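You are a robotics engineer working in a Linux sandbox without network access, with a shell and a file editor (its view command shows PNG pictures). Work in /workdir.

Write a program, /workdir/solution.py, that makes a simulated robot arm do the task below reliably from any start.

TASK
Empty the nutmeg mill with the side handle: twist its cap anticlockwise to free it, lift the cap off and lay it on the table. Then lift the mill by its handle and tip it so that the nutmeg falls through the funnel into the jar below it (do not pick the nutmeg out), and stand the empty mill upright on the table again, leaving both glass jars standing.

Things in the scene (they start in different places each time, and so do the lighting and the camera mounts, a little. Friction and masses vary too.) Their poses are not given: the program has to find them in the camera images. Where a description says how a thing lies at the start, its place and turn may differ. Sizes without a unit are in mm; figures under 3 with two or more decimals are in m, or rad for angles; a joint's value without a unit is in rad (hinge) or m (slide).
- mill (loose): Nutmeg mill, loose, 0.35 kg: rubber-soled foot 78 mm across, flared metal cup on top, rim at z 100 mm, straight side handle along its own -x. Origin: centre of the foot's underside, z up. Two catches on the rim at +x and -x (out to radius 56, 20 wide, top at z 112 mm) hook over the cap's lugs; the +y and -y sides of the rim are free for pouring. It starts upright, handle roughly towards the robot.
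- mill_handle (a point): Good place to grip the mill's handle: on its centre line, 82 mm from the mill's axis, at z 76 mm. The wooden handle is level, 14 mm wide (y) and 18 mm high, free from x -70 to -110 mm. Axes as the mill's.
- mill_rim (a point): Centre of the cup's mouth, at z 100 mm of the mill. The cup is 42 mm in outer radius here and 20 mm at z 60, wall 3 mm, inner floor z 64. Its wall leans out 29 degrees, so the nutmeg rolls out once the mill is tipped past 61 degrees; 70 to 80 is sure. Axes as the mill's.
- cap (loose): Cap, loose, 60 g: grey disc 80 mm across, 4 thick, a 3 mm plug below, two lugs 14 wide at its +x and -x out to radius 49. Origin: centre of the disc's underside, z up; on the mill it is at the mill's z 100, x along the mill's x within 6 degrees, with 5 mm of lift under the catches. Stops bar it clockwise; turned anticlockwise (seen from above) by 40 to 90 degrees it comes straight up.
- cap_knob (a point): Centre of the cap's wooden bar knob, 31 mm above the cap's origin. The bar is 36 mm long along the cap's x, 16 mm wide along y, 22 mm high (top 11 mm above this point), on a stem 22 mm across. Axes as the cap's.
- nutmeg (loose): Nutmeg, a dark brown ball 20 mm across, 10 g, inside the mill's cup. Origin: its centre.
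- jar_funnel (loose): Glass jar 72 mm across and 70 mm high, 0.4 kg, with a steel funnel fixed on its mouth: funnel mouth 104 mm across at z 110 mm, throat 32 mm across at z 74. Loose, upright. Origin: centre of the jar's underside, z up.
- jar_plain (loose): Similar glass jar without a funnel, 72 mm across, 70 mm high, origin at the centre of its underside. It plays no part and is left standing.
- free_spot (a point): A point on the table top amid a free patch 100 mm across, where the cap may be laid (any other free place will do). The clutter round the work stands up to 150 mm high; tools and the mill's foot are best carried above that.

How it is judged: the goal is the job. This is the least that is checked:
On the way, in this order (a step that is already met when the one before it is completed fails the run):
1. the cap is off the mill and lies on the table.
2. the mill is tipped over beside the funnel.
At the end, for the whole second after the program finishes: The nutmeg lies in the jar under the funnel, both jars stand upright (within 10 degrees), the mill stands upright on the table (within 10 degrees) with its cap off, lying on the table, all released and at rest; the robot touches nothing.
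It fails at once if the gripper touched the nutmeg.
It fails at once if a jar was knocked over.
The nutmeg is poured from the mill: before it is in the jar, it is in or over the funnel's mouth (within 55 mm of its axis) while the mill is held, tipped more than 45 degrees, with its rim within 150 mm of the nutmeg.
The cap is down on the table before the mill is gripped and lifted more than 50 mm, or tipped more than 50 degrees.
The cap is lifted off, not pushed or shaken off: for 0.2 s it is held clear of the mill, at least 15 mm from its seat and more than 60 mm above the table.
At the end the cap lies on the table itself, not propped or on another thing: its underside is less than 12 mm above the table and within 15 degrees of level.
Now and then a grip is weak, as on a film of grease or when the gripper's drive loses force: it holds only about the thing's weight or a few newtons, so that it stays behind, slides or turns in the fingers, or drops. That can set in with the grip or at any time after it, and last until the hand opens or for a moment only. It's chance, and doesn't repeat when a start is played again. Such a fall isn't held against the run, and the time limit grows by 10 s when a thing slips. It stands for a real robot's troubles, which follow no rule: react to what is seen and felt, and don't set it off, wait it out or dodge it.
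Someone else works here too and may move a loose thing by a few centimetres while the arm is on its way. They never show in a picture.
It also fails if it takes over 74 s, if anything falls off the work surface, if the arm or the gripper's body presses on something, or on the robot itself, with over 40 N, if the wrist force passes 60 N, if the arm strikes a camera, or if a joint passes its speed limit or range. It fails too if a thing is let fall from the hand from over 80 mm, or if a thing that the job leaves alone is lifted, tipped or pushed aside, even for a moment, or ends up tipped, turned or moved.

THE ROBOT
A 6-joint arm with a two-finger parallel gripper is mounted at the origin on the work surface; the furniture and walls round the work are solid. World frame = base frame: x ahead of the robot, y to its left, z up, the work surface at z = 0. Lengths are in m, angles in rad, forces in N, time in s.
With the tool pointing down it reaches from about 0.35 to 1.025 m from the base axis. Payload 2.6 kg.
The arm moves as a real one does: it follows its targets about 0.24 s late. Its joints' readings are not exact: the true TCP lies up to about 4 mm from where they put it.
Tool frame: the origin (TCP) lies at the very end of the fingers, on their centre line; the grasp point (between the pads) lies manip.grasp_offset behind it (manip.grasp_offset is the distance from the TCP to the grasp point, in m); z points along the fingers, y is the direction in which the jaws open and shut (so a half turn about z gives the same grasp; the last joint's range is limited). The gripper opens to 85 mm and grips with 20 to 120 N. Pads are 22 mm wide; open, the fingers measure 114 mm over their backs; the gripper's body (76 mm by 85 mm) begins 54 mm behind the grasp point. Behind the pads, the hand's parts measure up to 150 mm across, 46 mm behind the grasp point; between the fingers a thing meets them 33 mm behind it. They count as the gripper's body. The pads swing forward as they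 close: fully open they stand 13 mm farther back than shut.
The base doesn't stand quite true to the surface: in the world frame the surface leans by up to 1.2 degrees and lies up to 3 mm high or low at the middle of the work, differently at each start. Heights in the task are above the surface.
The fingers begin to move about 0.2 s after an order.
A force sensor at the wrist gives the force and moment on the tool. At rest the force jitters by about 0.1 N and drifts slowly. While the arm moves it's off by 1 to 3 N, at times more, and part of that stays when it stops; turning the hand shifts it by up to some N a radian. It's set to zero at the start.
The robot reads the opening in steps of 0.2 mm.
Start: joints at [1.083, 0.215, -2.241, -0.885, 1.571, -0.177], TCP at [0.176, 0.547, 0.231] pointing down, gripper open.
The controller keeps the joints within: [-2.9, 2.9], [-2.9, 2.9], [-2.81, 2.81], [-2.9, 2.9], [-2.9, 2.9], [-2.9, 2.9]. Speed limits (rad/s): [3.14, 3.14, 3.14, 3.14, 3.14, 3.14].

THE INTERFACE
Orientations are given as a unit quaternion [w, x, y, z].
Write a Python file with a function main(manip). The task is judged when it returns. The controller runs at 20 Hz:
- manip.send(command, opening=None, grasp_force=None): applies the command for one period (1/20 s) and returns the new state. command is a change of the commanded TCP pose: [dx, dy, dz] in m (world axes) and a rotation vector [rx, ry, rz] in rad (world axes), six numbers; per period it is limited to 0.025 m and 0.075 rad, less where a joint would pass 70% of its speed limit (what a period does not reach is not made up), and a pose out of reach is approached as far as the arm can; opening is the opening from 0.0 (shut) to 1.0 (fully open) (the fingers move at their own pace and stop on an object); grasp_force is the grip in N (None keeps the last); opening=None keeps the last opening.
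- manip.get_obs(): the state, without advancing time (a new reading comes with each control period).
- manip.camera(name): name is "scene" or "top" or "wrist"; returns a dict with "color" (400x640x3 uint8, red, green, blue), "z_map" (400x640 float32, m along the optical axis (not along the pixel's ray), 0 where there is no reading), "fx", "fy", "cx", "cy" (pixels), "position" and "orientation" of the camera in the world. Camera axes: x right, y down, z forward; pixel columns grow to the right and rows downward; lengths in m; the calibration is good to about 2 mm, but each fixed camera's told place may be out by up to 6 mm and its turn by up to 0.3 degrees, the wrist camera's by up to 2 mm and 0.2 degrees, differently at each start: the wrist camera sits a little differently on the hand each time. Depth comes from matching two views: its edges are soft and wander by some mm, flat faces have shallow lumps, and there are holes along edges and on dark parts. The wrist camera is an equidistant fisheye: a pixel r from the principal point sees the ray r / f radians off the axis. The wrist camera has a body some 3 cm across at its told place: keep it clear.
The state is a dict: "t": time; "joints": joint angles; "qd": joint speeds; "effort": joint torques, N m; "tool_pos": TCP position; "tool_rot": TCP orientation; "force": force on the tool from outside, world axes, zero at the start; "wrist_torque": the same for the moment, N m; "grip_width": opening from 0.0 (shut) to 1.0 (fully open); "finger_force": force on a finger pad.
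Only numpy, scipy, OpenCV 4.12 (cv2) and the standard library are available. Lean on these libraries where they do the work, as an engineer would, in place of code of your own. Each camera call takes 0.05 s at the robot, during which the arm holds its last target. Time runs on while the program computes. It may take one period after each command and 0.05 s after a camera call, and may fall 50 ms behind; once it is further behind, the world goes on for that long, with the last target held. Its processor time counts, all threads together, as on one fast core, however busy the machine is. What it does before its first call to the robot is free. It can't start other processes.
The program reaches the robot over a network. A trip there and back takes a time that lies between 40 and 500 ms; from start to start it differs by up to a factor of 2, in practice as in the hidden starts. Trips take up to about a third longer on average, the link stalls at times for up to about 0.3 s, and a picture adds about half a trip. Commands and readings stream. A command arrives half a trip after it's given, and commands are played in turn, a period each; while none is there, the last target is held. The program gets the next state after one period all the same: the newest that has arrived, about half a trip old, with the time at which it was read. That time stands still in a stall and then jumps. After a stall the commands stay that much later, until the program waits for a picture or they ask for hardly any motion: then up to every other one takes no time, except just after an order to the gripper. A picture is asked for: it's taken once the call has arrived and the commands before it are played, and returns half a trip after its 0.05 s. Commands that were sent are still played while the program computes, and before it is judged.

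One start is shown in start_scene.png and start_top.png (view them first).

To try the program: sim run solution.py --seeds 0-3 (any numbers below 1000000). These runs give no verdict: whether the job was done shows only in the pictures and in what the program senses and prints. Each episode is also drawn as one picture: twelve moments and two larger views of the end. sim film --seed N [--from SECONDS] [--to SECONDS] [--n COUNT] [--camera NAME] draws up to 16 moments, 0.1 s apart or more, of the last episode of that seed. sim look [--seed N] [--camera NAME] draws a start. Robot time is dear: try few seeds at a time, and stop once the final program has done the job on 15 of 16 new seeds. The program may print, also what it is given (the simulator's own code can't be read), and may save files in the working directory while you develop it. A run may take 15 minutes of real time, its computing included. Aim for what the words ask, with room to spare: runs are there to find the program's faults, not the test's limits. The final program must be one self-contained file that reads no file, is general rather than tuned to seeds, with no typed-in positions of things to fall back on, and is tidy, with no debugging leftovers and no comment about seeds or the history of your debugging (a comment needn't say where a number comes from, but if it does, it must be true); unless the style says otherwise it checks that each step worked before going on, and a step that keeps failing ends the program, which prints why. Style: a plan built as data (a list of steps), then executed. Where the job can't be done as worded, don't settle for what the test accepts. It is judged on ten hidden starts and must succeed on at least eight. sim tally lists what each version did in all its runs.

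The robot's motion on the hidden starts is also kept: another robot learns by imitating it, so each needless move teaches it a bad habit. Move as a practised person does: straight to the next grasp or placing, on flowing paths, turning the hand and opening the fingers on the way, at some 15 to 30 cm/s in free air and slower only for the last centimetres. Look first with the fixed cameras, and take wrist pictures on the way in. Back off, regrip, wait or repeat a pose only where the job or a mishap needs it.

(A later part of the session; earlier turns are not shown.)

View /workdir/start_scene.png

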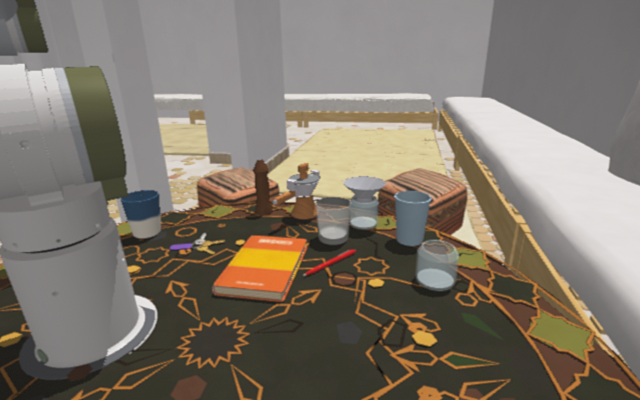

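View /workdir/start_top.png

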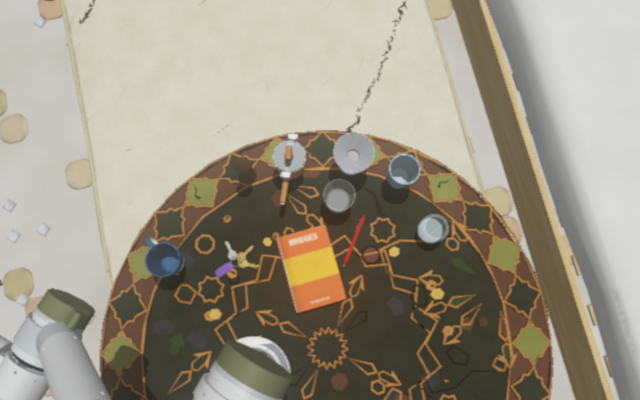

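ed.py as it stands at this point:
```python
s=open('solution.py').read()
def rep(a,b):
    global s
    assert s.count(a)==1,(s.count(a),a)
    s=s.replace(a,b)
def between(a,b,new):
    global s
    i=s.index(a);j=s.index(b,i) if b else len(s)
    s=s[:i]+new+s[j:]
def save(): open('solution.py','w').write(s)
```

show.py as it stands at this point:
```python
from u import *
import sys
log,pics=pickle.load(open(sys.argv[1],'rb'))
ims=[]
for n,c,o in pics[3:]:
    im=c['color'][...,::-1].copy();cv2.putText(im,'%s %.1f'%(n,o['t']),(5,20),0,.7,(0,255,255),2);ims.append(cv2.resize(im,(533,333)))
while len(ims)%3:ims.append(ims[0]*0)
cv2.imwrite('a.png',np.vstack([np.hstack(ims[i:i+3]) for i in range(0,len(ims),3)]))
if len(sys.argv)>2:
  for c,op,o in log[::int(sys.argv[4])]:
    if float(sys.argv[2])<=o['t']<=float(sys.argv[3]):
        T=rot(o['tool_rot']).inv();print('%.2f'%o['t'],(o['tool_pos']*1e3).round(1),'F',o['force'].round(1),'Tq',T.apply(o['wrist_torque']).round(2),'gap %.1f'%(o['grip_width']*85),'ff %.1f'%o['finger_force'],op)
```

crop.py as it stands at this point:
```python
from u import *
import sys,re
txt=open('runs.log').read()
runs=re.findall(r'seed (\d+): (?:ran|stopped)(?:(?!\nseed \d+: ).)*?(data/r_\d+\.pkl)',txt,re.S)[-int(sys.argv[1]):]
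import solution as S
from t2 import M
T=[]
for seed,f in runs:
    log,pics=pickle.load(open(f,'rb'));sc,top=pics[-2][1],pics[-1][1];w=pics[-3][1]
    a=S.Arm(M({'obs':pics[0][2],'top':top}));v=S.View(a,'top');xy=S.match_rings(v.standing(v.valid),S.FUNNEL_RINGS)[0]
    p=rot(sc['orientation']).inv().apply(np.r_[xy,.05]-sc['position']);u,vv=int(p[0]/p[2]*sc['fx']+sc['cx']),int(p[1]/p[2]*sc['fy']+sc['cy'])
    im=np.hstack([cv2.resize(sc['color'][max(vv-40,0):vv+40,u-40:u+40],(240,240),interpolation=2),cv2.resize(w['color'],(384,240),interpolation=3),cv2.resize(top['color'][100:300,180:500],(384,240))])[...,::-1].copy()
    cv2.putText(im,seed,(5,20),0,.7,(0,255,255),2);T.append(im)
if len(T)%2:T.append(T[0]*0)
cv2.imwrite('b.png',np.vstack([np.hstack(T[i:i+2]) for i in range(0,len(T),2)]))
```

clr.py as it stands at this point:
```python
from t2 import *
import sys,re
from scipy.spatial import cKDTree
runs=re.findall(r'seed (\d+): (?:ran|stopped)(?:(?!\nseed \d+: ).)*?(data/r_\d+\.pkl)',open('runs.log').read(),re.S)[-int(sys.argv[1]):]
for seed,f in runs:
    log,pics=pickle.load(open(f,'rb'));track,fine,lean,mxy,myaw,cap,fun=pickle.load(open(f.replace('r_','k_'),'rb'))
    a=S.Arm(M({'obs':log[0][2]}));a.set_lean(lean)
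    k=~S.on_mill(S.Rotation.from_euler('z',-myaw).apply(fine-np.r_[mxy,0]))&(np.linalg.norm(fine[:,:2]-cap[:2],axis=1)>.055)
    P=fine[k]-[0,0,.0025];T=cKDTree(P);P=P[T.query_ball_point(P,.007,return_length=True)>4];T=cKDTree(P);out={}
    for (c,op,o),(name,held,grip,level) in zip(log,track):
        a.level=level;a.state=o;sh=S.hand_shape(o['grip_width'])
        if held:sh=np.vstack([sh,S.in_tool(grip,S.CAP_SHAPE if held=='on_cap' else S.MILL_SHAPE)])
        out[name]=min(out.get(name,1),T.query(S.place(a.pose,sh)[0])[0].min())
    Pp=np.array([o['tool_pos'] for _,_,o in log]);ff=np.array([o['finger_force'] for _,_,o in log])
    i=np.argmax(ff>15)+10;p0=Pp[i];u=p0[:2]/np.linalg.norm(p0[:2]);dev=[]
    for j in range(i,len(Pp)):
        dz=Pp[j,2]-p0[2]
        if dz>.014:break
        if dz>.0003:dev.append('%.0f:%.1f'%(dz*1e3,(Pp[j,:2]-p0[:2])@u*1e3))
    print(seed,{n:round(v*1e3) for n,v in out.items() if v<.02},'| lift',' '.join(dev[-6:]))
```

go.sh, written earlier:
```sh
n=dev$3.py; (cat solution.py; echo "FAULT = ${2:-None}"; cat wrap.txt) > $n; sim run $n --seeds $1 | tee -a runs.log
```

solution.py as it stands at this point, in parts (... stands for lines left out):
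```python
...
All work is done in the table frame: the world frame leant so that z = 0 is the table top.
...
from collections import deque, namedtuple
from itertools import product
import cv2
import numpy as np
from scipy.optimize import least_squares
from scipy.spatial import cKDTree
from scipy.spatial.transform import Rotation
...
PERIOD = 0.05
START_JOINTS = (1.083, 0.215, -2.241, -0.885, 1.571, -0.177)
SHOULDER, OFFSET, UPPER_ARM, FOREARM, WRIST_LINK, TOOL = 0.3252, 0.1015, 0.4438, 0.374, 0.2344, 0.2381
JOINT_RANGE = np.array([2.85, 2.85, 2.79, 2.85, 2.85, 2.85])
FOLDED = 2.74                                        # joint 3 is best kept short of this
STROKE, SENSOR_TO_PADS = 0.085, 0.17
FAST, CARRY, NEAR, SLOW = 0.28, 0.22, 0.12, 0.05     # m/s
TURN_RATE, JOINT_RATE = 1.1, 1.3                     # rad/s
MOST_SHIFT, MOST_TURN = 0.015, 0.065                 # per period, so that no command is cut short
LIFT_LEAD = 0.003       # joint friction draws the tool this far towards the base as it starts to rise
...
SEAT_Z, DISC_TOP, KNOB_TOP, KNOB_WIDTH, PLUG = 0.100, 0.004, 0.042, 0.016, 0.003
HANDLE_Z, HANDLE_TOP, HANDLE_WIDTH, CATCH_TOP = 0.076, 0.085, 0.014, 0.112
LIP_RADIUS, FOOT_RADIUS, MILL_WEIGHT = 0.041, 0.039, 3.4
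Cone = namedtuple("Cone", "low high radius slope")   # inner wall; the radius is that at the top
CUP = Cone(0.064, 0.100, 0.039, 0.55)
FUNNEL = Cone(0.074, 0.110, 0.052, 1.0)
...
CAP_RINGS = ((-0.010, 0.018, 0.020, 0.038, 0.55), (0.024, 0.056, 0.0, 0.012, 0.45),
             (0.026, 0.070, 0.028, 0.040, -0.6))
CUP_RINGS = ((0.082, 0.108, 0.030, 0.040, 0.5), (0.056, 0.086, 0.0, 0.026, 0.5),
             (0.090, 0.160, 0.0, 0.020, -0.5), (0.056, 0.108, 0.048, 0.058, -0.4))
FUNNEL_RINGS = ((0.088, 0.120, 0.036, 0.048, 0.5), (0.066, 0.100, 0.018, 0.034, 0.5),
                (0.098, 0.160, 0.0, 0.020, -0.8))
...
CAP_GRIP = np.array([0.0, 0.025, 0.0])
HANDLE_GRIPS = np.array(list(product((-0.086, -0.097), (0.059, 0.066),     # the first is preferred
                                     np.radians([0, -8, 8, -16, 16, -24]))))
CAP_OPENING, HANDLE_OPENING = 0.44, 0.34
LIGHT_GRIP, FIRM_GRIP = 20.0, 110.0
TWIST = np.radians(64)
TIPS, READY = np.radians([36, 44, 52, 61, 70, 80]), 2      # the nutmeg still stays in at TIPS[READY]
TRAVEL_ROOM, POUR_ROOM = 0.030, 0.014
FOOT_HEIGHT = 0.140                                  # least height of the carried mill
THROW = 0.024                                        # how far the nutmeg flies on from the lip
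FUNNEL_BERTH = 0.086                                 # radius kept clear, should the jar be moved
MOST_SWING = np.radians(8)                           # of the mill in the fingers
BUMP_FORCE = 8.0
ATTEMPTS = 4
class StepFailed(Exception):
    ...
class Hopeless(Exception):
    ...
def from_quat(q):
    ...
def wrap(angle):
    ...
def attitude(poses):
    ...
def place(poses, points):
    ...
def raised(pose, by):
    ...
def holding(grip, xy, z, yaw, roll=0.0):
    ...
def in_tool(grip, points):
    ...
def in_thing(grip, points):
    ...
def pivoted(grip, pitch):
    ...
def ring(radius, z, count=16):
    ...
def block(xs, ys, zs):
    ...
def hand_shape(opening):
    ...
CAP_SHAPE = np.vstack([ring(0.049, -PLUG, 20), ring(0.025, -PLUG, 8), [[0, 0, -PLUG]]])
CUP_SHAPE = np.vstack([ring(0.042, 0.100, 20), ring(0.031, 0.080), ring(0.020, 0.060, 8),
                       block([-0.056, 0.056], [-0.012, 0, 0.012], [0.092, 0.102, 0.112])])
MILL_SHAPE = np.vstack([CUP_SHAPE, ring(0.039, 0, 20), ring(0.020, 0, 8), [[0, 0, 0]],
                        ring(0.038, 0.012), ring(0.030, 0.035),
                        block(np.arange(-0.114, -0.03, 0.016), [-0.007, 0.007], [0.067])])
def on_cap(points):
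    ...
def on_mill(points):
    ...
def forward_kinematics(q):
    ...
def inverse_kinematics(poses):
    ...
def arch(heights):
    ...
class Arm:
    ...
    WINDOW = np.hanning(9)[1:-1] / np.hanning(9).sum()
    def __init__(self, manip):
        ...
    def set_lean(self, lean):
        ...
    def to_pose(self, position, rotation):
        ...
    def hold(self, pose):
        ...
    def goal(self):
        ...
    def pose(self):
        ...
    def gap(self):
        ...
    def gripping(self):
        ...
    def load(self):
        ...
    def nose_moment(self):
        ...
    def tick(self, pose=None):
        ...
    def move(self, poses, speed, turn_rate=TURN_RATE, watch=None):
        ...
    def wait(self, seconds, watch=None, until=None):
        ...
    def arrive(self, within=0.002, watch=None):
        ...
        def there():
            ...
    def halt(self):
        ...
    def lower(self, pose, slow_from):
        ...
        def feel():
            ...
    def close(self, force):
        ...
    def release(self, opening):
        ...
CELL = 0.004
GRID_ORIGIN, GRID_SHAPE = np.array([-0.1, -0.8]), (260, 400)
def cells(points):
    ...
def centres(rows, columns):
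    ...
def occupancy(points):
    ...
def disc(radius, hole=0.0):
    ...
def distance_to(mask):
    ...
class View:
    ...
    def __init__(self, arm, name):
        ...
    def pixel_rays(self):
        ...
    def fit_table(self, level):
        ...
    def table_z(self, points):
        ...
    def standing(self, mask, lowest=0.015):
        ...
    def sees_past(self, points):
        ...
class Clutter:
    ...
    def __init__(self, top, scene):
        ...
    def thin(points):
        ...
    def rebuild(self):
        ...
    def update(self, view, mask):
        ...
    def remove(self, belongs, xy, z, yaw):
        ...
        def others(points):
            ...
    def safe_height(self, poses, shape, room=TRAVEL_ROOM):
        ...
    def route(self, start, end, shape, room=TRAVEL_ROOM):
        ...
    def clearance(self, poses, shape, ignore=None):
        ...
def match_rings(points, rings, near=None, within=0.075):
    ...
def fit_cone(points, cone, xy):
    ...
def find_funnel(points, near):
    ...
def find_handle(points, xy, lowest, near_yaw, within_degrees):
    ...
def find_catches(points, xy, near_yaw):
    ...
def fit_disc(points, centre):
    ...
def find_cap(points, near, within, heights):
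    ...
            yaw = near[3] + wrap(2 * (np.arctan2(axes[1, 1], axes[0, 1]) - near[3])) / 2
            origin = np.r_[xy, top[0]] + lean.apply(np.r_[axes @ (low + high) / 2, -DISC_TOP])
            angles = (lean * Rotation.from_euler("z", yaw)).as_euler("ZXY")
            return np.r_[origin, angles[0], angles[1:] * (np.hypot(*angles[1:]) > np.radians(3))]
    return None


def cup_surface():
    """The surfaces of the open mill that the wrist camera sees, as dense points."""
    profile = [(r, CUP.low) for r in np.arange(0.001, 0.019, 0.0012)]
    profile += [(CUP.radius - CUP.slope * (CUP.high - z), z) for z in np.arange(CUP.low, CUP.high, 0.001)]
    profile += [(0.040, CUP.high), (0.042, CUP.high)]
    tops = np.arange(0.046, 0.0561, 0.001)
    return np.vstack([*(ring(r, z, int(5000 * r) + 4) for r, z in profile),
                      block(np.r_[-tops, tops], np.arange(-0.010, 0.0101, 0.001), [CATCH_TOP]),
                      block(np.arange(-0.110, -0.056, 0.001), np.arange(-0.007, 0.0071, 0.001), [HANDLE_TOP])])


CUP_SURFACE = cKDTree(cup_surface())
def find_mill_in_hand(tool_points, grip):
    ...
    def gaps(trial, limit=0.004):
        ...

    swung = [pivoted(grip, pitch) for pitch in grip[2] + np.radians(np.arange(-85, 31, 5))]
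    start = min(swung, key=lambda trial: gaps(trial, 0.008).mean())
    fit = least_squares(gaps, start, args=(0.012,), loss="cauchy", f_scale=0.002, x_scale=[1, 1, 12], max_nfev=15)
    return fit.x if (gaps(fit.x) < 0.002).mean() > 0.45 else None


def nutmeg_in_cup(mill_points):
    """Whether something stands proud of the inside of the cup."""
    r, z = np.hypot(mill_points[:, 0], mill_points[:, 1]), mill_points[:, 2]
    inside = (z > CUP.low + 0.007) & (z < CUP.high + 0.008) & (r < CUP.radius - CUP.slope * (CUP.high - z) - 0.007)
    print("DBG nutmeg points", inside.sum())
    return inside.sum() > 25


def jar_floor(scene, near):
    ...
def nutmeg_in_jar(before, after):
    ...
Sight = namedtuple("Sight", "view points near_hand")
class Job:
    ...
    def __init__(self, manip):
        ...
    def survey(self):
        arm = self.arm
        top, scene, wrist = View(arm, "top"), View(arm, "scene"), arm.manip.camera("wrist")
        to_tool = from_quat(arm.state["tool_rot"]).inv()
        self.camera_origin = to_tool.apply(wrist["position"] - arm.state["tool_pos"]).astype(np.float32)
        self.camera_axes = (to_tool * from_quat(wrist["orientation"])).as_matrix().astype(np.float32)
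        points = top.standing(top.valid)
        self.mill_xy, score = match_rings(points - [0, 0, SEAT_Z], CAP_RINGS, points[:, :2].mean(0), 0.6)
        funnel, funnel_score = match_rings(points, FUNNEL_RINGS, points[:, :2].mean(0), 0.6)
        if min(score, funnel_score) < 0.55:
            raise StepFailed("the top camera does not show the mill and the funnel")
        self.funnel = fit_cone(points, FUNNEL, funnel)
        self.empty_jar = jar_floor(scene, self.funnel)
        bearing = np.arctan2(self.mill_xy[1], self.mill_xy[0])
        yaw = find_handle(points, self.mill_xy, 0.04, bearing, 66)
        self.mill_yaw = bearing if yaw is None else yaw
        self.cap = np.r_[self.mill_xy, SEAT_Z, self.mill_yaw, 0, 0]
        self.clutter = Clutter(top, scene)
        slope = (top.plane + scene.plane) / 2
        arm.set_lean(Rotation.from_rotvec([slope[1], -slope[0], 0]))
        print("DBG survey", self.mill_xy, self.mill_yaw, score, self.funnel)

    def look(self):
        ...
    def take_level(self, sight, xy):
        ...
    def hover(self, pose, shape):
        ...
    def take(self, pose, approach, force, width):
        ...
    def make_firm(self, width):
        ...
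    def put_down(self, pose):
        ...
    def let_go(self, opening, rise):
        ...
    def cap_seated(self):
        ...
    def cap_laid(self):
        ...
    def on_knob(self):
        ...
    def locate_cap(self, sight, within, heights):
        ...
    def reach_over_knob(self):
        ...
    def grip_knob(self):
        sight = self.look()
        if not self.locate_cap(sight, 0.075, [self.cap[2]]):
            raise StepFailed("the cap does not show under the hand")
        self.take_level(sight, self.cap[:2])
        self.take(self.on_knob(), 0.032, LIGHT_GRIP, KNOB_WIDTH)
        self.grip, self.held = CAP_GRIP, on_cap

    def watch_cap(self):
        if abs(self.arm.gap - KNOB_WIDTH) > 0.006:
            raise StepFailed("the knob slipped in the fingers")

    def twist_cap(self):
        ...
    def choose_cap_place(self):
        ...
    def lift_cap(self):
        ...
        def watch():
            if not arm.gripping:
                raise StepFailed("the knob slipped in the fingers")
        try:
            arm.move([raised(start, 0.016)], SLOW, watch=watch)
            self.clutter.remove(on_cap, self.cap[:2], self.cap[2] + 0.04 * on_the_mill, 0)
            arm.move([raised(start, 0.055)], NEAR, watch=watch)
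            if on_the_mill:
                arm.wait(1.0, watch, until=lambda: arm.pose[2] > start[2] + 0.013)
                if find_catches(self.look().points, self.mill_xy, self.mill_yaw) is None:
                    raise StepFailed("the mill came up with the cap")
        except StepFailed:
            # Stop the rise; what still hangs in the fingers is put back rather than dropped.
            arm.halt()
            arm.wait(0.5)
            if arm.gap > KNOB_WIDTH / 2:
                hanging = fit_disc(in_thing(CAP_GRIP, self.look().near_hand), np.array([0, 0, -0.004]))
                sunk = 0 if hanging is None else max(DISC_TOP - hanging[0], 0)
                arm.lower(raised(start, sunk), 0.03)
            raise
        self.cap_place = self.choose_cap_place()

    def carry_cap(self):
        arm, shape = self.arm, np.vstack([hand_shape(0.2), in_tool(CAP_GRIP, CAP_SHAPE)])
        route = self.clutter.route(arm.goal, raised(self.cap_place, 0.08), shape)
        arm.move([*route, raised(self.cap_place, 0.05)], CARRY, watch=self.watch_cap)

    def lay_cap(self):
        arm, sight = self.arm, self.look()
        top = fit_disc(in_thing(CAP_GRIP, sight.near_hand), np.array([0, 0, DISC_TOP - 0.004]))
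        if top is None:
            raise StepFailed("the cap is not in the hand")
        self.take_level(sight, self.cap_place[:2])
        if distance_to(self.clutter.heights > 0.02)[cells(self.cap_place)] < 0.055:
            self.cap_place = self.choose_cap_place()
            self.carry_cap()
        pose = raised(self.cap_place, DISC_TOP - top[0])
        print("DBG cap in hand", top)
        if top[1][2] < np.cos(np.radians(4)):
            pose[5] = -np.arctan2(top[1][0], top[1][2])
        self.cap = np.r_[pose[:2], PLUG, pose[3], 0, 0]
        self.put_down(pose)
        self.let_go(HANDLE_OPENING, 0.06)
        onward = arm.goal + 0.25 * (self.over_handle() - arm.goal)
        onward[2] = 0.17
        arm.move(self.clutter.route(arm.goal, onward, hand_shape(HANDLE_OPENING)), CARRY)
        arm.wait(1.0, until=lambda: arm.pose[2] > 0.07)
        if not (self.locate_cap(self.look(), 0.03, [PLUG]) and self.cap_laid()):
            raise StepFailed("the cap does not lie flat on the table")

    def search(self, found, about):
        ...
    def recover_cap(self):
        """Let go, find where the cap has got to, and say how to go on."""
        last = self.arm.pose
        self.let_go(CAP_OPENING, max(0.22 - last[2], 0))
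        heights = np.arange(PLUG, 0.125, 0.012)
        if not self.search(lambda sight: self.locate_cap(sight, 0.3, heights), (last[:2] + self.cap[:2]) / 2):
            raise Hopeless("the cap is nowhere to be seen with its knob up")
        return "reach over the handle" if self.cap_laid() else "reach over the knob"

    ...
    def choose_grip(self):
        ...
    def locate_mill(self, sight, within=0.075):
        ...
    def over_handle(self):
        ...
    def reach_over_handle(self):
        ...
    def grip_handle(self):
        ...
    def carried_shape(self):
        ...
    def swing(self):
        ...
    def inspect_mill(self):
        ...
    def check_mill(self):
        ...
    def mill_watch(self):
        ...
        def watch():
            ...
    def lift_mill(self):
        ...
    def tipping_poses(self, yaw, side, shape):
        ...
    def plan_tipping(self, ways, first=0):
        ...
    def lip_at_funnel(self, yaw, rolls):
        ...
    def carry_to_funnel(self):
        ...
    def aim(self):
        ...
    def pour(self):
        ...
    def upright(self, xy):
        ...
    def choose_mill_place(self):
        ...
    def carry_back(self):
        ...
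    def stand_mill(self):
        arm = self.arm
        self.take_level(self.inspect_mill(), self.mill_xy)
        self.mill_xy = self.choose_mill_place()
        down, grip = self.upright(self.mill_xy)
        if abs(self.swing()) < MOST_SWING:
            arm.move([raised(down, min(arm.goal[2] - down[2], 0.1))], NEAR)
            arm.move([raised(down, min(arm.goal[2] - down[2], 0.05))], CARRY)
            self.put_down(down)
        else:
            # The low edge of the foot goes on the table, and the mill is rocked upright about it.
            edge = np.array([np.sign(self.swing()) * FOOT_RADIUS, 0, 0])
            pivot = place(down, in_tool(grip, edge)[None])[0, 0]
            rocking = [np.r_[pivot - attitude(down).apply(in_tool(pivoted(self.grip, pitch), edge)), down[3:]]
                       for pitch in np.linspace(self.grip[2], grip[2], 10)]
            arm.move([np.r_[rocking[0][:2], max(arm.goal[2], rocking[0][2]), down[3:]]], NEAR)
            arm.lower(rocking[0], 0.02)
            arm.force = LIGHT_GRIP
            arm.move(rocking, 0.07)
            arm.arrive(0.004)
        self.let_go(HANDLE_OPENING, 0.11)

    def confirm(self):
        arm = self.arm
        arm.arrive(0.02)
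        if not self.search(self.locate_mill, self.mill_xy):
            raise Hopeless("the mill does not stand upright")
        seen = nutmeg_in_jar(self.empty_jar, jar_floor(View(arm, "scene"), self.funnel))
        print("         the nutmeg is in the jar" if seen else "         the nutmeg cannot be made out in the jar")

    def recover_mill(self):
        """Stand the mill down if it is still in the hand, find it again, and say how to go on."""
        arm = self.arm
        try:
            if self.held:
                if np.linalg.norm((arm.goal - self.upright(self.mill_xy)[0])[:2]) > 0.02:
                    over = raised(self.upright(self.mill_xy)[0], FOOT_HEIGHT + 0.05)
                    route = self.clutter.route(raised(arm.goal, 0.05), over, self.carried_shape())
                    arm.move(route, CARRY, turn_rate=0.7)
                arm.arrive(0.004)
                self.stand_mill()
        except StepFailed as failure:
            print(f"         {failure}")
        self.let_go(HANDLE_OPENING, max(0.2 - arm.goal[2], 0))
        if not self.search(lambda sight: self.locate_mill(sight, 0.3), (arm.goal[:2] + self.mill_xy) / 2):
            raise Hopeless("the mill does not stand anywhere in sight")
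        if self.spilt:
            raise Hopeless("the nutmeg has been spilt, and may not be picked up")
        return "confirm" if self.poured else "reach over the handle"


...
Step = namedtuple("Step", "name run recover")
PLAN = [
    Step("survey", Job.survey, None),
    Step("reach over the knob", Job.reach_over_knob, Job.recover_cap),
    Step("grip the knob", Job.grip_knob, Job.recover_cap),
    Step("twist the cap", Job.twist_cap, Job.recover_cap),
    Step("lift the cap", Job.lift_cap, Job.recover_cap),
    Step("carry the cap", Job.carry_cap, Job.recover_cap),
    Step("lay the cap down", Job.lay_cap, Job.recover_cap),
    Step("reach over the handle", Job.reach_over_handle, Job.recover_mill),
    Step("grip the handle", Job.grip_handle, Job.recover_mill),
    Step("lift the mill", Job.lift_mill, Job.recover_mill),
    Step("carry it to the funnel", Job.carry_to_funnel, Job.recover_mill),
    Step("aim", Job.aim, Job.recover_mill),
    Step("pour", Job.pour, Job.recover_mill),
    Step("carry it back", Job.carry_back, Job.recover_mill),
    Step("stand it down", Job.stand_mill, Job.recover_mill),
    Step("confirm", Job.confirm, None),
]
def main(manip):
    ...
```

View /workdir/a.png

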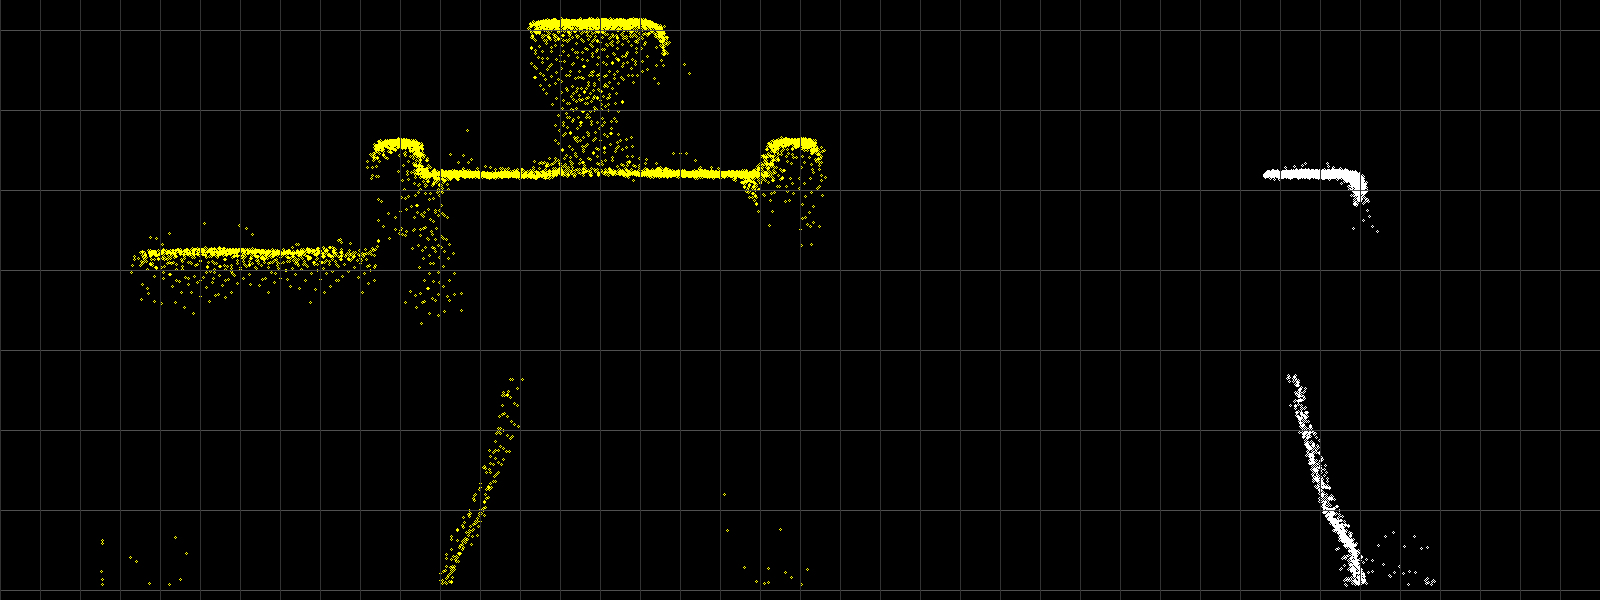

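```bash
cd /workdir; python3 - <<'E'
from ed import *
between('def cup_surface','def nutmeg_in_cup','''def turned_surface(heights, radii):
    """Dense points on the surface of revolution through these corners of its profile."""
    corners = np.c_[radii, heights]
    profile = np.vstack([np.linspace(a, b, int(np.linalg.norm(b - a) / 0.0012) + 2)
                         for a, b in zip(corners, corners[1:])])
    return np.vstack([ring(r, z, int(5000 * r) + 4) for r, z in profile])


def mill_surfaces():
    """The open mill as seen from above, and as seen from any side when it has swung in the fingers."""
    tops, across = np.arange(0.045, 0.0561, 0.001), np.arange(-0.010, 0.0101, 0.001)
    above = np.vstack([turned_surface([CUP.low, CUP.low, CUP.high, CUP.high], [0, 0.019, CUP.radius, 0.042]),
                       block(np.r_[-tops, tops], across, [CATCH_TOP]),
                       block(np.arange(-0.114, -0.035, 0.001), across[3:-3], [HANDLE_TOP])])
    sides = np.vstack([turned_surface([0, 0.008, 0.020, 0.060, CUP.high], [0.039, 0.038, 0.032, 0.020, 0.042]),
                       block([-0.056, 0.056], across, np.arange(0.094, CATCH_TOP, 0.001))])
    return cKDTree(above), cKDTree(np.vstack([above, sides]))


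MILL_SURFACES = mill_surfaces()


def find_mill_in_hand(tool_points, grip):
    """The grip as the wrist camera shows it, or None if the mill is not in the hand."""
    near = tool_points[(np.linalg.norm(tool_points, axis=1) < 0.14) & (abs(tool_points[:, 1]) < 0.045)]
    if len(near) < 300:
        return None
    near = near[::len(near) // 300]

    def gaps(trial, surface, limit):
        return np.minimum(surface.query(in_thing(trial, near), distance_upper_bound=limit)[0], limit)

    swung = [pivoted(grip, pitch) for pitch in grip[2] + np.radians(np.arange(-100, 41, 5))]
    for surface, enough in zip(MILL_SURFACES, (0.7, 0.45)):
        start = min(swung, key=lambda trial: gaps(trial, surface, 0.008).mean())
        fit = least_squares(gaps, start, args=(surface, 0.012), loss="cauchy", f_scale=0.002,
                            x_scale=[1, 1, 12], max_nfev=15)
        print("DBG fit", (fit.fun < 0.002).mean().round(2))
        if (fit.fun < 0.002).mean() > enough:
            return fit.x
    return None


''')
rep('''        self.clutter = Clutter(top, scene)
''','''        self.clutter = Clutter(top, scene)
        self.to_flat_things = distance_to(self.clutter.flat_things)
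''')
rep('''        self.grip, self.held = CAP_GRIP, on_cap
''','''        self.grip, self.held, self.cap_place = CAP_GRIP, on_cap, None
''')
rep('''        if abs(self.arm.gap - KNOB_WIDTH) > 0.006:
            raise StepFailed("the knob slipped in the fingers")''','''        if self.arm.gap < KNOB_WIDTH / 2:
            raise StepFailed("the knob has slipped out of the fingers")''')
between('    def lay_cap','        self.let_go(HANDLE_OPENING, 0.06)','''    def cap_sag(self, sight):
        """How far the cap has slid down in the fingers, and how far it has pitched in them."""
        top = fit_disc(in_thing(CAP_GRIP, sight.near_hand), np.zeros(3))
        if top is None:
            return 0.0, 0.0
        pitch = np.arctan2(top[1][0], top[1][2])
        return DISC_TOP - top[0], pitch * (abs(pitch) > np.radians(4))

    def lay_cap(self):
        arm, sight = self.arm, self.look()
        self.watch_cap()
        if distance_to(self.clutter.heights > 0.02)[cells(self.cap_place)] < 0.05:
            raise StepFailed("the cap's patch is no longer free")
        self.take_level(sight, self.cap_place[:2])
        sunk, pitch = self.cap_sag(sight)
        pose = self.cap_place + [0, 0, sunk, 0, 0, -pitch]
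        self.cap = np.r_[pose[:2], PLUG, pose[3], 0, 0]
        self.put_down(pose)
''')
rep('''                hanging = fit_disc(in_thing(CAP_GRIP, self.look().near_hand), np.array([0, 0, -0.004]))
                sunk = 0 if hanging is None else max(DISC_TOP - hanging[0], 0)
                arm.lower(raised(start, sunk), 0.03)
''','''                arm.lower(raised(start, self.cap_sag(self.look())[0]), 0.03)
''')
rep('''        """Let go, find where the cap has got to, and say how to go on."""
        last = self.arm.pose
''','''        """Take the cap elsewhere if it still hangs in the hand, or else find it again; say how to go on."""
        last = self.arm.pose
        if self.held and self.cap_place is not None and self.arm.gap > KNOB_WIDTH / 2:
            self.clutter.flat_things[cells(self.cap_place)] = 1
            self.cap_place = self.choose_cap_place()
            return "carry the cap"
''')
between('    def recover_mill','        self.let_go(HANDLE_OPENING, max(0.2','''    def rescue_mill(self):
        """Stand down a mill that has slipped, for as long as it is in the fingers."""
        arm = self.arm
        for _ in range(ATTEMPTS):
            if arm.gap < HANDLE_WIDTH / 2:
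                return
            over = raised(self.upright(self.mill_xy)[0], FOOT_HEIGHT + 0.05)
            if np.linalg.norm((arm.goal - over)[:2]) > 0.02:
                arm.move(self.clutter.route(raised(arm.goal, 0.05), over, self.carried_shape()), CARRY, turn_rate=0.7)
            arm.wait(0.3)
            arm.arrive(0.004)
            try:
                return self.stand_mill()
            except StepFailed as failure:
                print(f"         failed: {failure}")
        raise Hopeless("the mill cannot be stood down")

    def recover_mill(self):
        """Get the mill standing and the hand free, find the mill again, and say how to go on."""
        arm = self.arm
        if self.held:
            self.rescue_mill()
''')
rep('''        if abs(self.swing()) < MOST_SWING:
            arm.move([raised(down, min(arm.goal[2] - down[2], 0.1))], NEAR)
            arm.move([raised(down, min(arm.goal[2] - down[2], 0.05))], CARRY)
''','''        if abs(self.swing()) < MOST_SWING:
            height = arm.goal[2] - down[2]
            if np.linalg.norm((arm.goal - down)[:2]) > 0.008:
                arm.move([raised(down, height)], NEAR)
                arm.arrive(0.006)
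            arm.move([raised(down, min(height, 0.1))], NEAR)
            arm.move([raised(down, min(height, 0.05))], CARRY)
''')
save()
E
sh go.sh 19 '("carry it back",36,200,0.1635,20,1)' a > fa.txt & sh go.sh 20 '("carry it back",38,5,0.1645,20)' b > fb.txt; wait; cat fa.txt fb.txt | grep -v "DBG \(survey\|catches\|fun\|nutmeg\|cap\)"
```

```text
seed 19: ran (26.97 s, 0.21 s of it while the program computed)
  peaks (forces smoothed over 0.04 s; joint_speed as a share of its limit): {'wrist_N': 9.5, 'joint_speed': 0.43}
  printed:
      0.0 s  survey
      0.4 s  reach over the knob
      3.7 s  grip the knob
      5.2 s  twist the cap
      6.6 s  lift the cap
      7.5 s  carry the cap
      8.7 s  lay the cap down
     11.0 s  reach over the handle
     12.1 s  grip the handle
    DBG mill [ 0.5407 -0.0192] -0.539 moved [-0.0004  0.0001] 0.056 0.9892857
    DBG grip [-0.094  0.066 -0.279] 0.0116 0.0015 0.77
     14.5 s  lift the mill
    DBG fit 0.75
    DBG in hand [-0.0942  0.0664 -0.2793] [-0.0931  0.0686 -0.2788] 15.93
     15.9 s  carry it to the funnel
    DBG pour [ 0.447 -0.15   0.171 -0.742 -1.396 -0.279] [0.22  0.19  0.16  0.152 0.144 0.137]
     17.4 s  aim
    DBG fit 0.86
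    DBG in hand [-0.0942  0.0664 -0.2793] [-0.0931  0.0686 -0.2756] 18.07
    DBG aim [ 0.0003 -0.0008]
     18.1 s  pour
    DBG fit 0.94
    DBG in hand [-0.0942  0.0664 -0.2793] [-0.093   0.0686 -0.2866] 19.79
     19.8 s  carry it back
    INJECT ('carry it back', 36, 200, 0.1635, 20, 1) 21.5417
    DBG alarm [ 0.25  0.22 -0.08 -0.2  -0.27] 0.013952341920374709 107.0
    DBG fit 0.6
    DBG fit 0.83
    DBG in hand [-0.0942  0.0664 -0.2793] [-0.0939  0.0832 -1.3779] 22.26
             failed: the mill has turned in the fingers
    DBG in hand [-0.0939  0.0832 -1.3779] None 23.88
             failed: the mill is not in the hand as it should be
    DBG in hand [-0.0939  0.0832 -1.3779] None 24.34
             failed: the mill is not in the hand as it should be
    DBG in hand [-0.0939  0.0832 -1.3779] None 24.8
             failed: the mill is not in the hand as it should be
    DBG in hand [-0.0939  0.0832 -1.3779] None 25.32
             failed: the mill is not in the hand as it should be
    Stopped: the mill cannot be stood down.
    end 25.3167
    data/r_219591680.pkl
seed 19 drawn, picture: /workdir/pics/film_34_19.png
1 run
seed 20: ran (32.77 s, 0.3 s of it while the program computed)
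  peaks (forces smoothed over 0.04 s; joint_speed as a share of its limit): {'wrist_N': 17.51, 'joint_speed': 0.41}; upsets: ['jar_funnel was moved 26 mm at 17.5 s']
  printed:
      0.0 s  survey
      0.3 s  reach over the knob
      3.6 s  grip the knob
      5.3 s  twist the cap
      6.8 s  lift the cap
      7.9 s  carry the cap
      8.9 s  lay the cap down
     11.4 s  reach over the handle
     12.4 s  grip the handle
    DBG mill [ 0.5344 -0.0568] -0.127 moved [-0.0005 -0.0003] 0.041 0.99285716
    DBG grip [-0.086  0.059  0.   ] 0.03 0.03 0.0
     14.5 s  lift the mill
    DBG fit 0.86
    DBG in hand [-0.086  0.059  0.   ] [-0.0856  0.0612  0.0015] 15.68
     15.7 s  carry it to the funnel
    DBG pour [ 0.513 -0.322  0.171 -0.639  1.396  0.   ] [0.22  0.192 0.164 0.155 0.147 0.138]
     17.6 s  aim
    DBG fit 0.93
    DBG in hand [-0.086  0.059  0.   ] [-0.0855  0.0608  0.0002] 18.16
    DBG aim [-0.0229  0.0123]
    DBG pour [ 0.491 -0.31   0.171 -0.639  1.396  0.   ] [0.22  0.192 0.164 0.155 0.147 0.138]
    DBG fit 0.94
    DBG in hand [-0.086  0.059  0.   ] [-0.0857  0.0611  0.0044] 19.09
    DBG aim [ 0.0004 -0.0005]
     19.1 s  pour
    DBG fit 0.97
    DBG in hand [-0.086  0.059  0.   ] [-0.0852  0.0608 -0.0125] 20.76
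     20.8 s  carry it back
    INJECT ('carry it back', 38, 5, 0.1645, 20) 22.675
    DBG alarm [ 0.25  0.25  0.27  0.29 -0.12] 0.013952341920374709 3.4654513746500015
    DBG fit 0.98
    DBG in hand [-0.086  0.059  0.   ] [-0.0816  0.0621 -0.2958] 23.21
             failed: the mill has turned in the fingers
    DBG fit 0.85
    DBG in hand [-0.0816  0.0621 -0.2958] [-0.079   0.0707 -0.5882] 24.94
    DBG home room 0.0035185951871580545
    DBG shift [0. 0.] 0.10481404812841946
    DBG mill [ 0.5426 -0.058 ] -0.118 moved [ 0.0082 -0.0011] 0.009 0.9859023
     30.8 s  confirm
    DBG mill [ 0.5424 -0.0579] -0.122 moved [-0.0001  0.    ] -0.004 0.99649125
    DBG jar 0.039
             the nutmeg cannot be made out in the jar
    Done.
    end 31.125
    data/r_219599963.pkl
seed 20 drawn, picture: /workdir/pics/film_35_20.png
1 run
```

```bash
cd /workdir; python3 show.py data/r_219591680.pkl 21.4 24.4 2; python3 crop.py 2; python3 clr.py 2; sim film --seed 19 --from 21.4 --to 24.4 --n 16 --camera scene
```

View /workdir/pics/part_5_19.png

View /workdir/a.png

View /workdir/b.png

```text
21.44 [ 438.3 -157.2  201.4] F [-0.6 -1.8 -3.6] Tq [ 0.94 -0.41 -0.12] gap 11.2 ff 110.0 0.0
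21.54 [ 439.4 -148.6  210.8] F [-0.7 -0.3 -2.6] Tq [ 0.82 -0.43 -0.1 ] gap 11.2 ff 110.0 0.0
21.64 [ 440.6 -134.9  216.7] F [ 0.8 -1.4 -2.6] Tq [ 0.68 -0.48 -0.09] gap 11.2 ff 110.0 0.1635
21.73 [ 442.5 -118.3  219.9] F [ 0.3 -1.5 -2.8] Tq [ 0.71 -0.55 -0.1 ] gap 11.2 ff 110.0 0.1635
21.84 [445.1 -96.2 222.4] F [ 0.1 -0.2 -3.5] Tq [ 0.62 -0.57 -0.07] gap 11.2 ff 110.0 0.1635
21.93 [447.4 -78.4 224.1] F [ 0.8 -1.3 -1.7] Tq [ 0.49 -0.27 -0.07] gap 13.8 ff 5.2 0.1635
22.04 [450.9 -53.2 226.5] F [ 0.8 -0.6 -1.9] Tq [ 0.36 -0.1  -0.02] gap 14.0 ff 3.0 0.1635
22.44 [458.2   9.8 220.3] F [-0.3 -0.2 -2.1] Tq [-0.01 -0.38  0.  ] gap 14.0 ff 1.0 0.1635
22.52 [458.7  12.9 219.9] F [-0.2  1.  -0.4] Tq [ 0.08 -0.27 -0.01] gap 14.0 ff 0.0 0.1635
22.64 [455.4   8.9 218.2] F [-1.3  0.6 -2.6] Tq [-0.01 -0.36 -0.01] gap 14.0 ff 0.0 0.1635
22.74 [455.8   2.1 225.5] F [ 1.   0.7 -1.3] Tq [ 0.05 -0.22 -0.  ] gap 14.0 ff 0.0 0.1635
22.84 [456.1  -2.  237.9] F [ 0.7  0.2 -0.5] Tq [ 0.06 -0.23  0.  ] gap 14.0 ff 0.0 0.1635
22.93 [456.5  -4.  252. ] F [ 0.6 -0.1 -0.5] Tq [ 0.06 -0.23 -0.01] gap 14.0 ff 0.0 0.1635
23.04 [456.9  -5.4 274.9] F [ 0.4 -0.3 -0.6] Tq [ 0.07 -0.21 -0.  ] gap 14.0 ff 0.0 0.1635
23.14 [457.1  -5.7 295.5] F [0.9 0.6 0.2] Tq [ 0.07 -0.22 -0.01] gap 14.0 ff 0.0 0.1635
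23.24 [456.8  -4.9 314.5] F [ 0.8 -0.8  1.3] Tq [ 0.03 -0.18 -0.01] gap 14.0 ff 0.0 0.1635
23.34 [4.559e+02 1.000e-01 3.263e+02] F [0.8 0.1 0.7] Tq [ 0.03 -0.19 -0.01] gap 14.0 ff 0.0 0.1635
23.43 [455.    7.8 331.5] F [0.8 0.7 0.5] Tq [ 0.03 -0.23  0.01] gap 14.0 ff 0.0 0.1635
23.52 [454.9  16.2 335.2] F [-0.  -0.2 -0.6] Tq [ 0.02 -0.23 -0.01] gap 14.0 ff 0.0 0.1635
23.64 [455.3  21.9 337.7] F [ 0.1 -0.2 -0.8] Tq [-0.01 -0.23 -0.  ] gap 14.0 ff 0.0 0.1635
23.93 [455.6  26.  339.5] F [ 0.4 -0.3 -0.5] Tq [-0.03 -0.23 -0.  ] gap 14.0 ff 0.0 0.1635
24.02 [455.5  26.3 339.6] F [ 0.4 -0.  -0.3] Tq [-0.02 -0.22 -0.01] gap 14.0 ff 0.0 0.1635
24.12 [455.   26.5 339. ] F [ 0.5 -0.  -0.7] Tq [-0.03 -0.22 -0.01] gap 14.0 ff 0.0 0.1635
24.39 [454.8  26.7 338.8] F [ 0.5  0.  -0.7] Tq [-0.02 -0.22  0.  ] gap 14.0 ff 0.0 0.1635
19 {'grip the handle': 1, 'lift the mill': 1, 'pour': 19, 'carry it back': 5} | lift 0:-1.1 1:-2.3 5:-1.7 9:-0.5 12:0.1
20 {'carry it back': 16} | lift 0:-1.1 1:-2.3 4:-2.0 7:-1.0 12:0.1
picture: /workdir/pics/part_5_19.png
```

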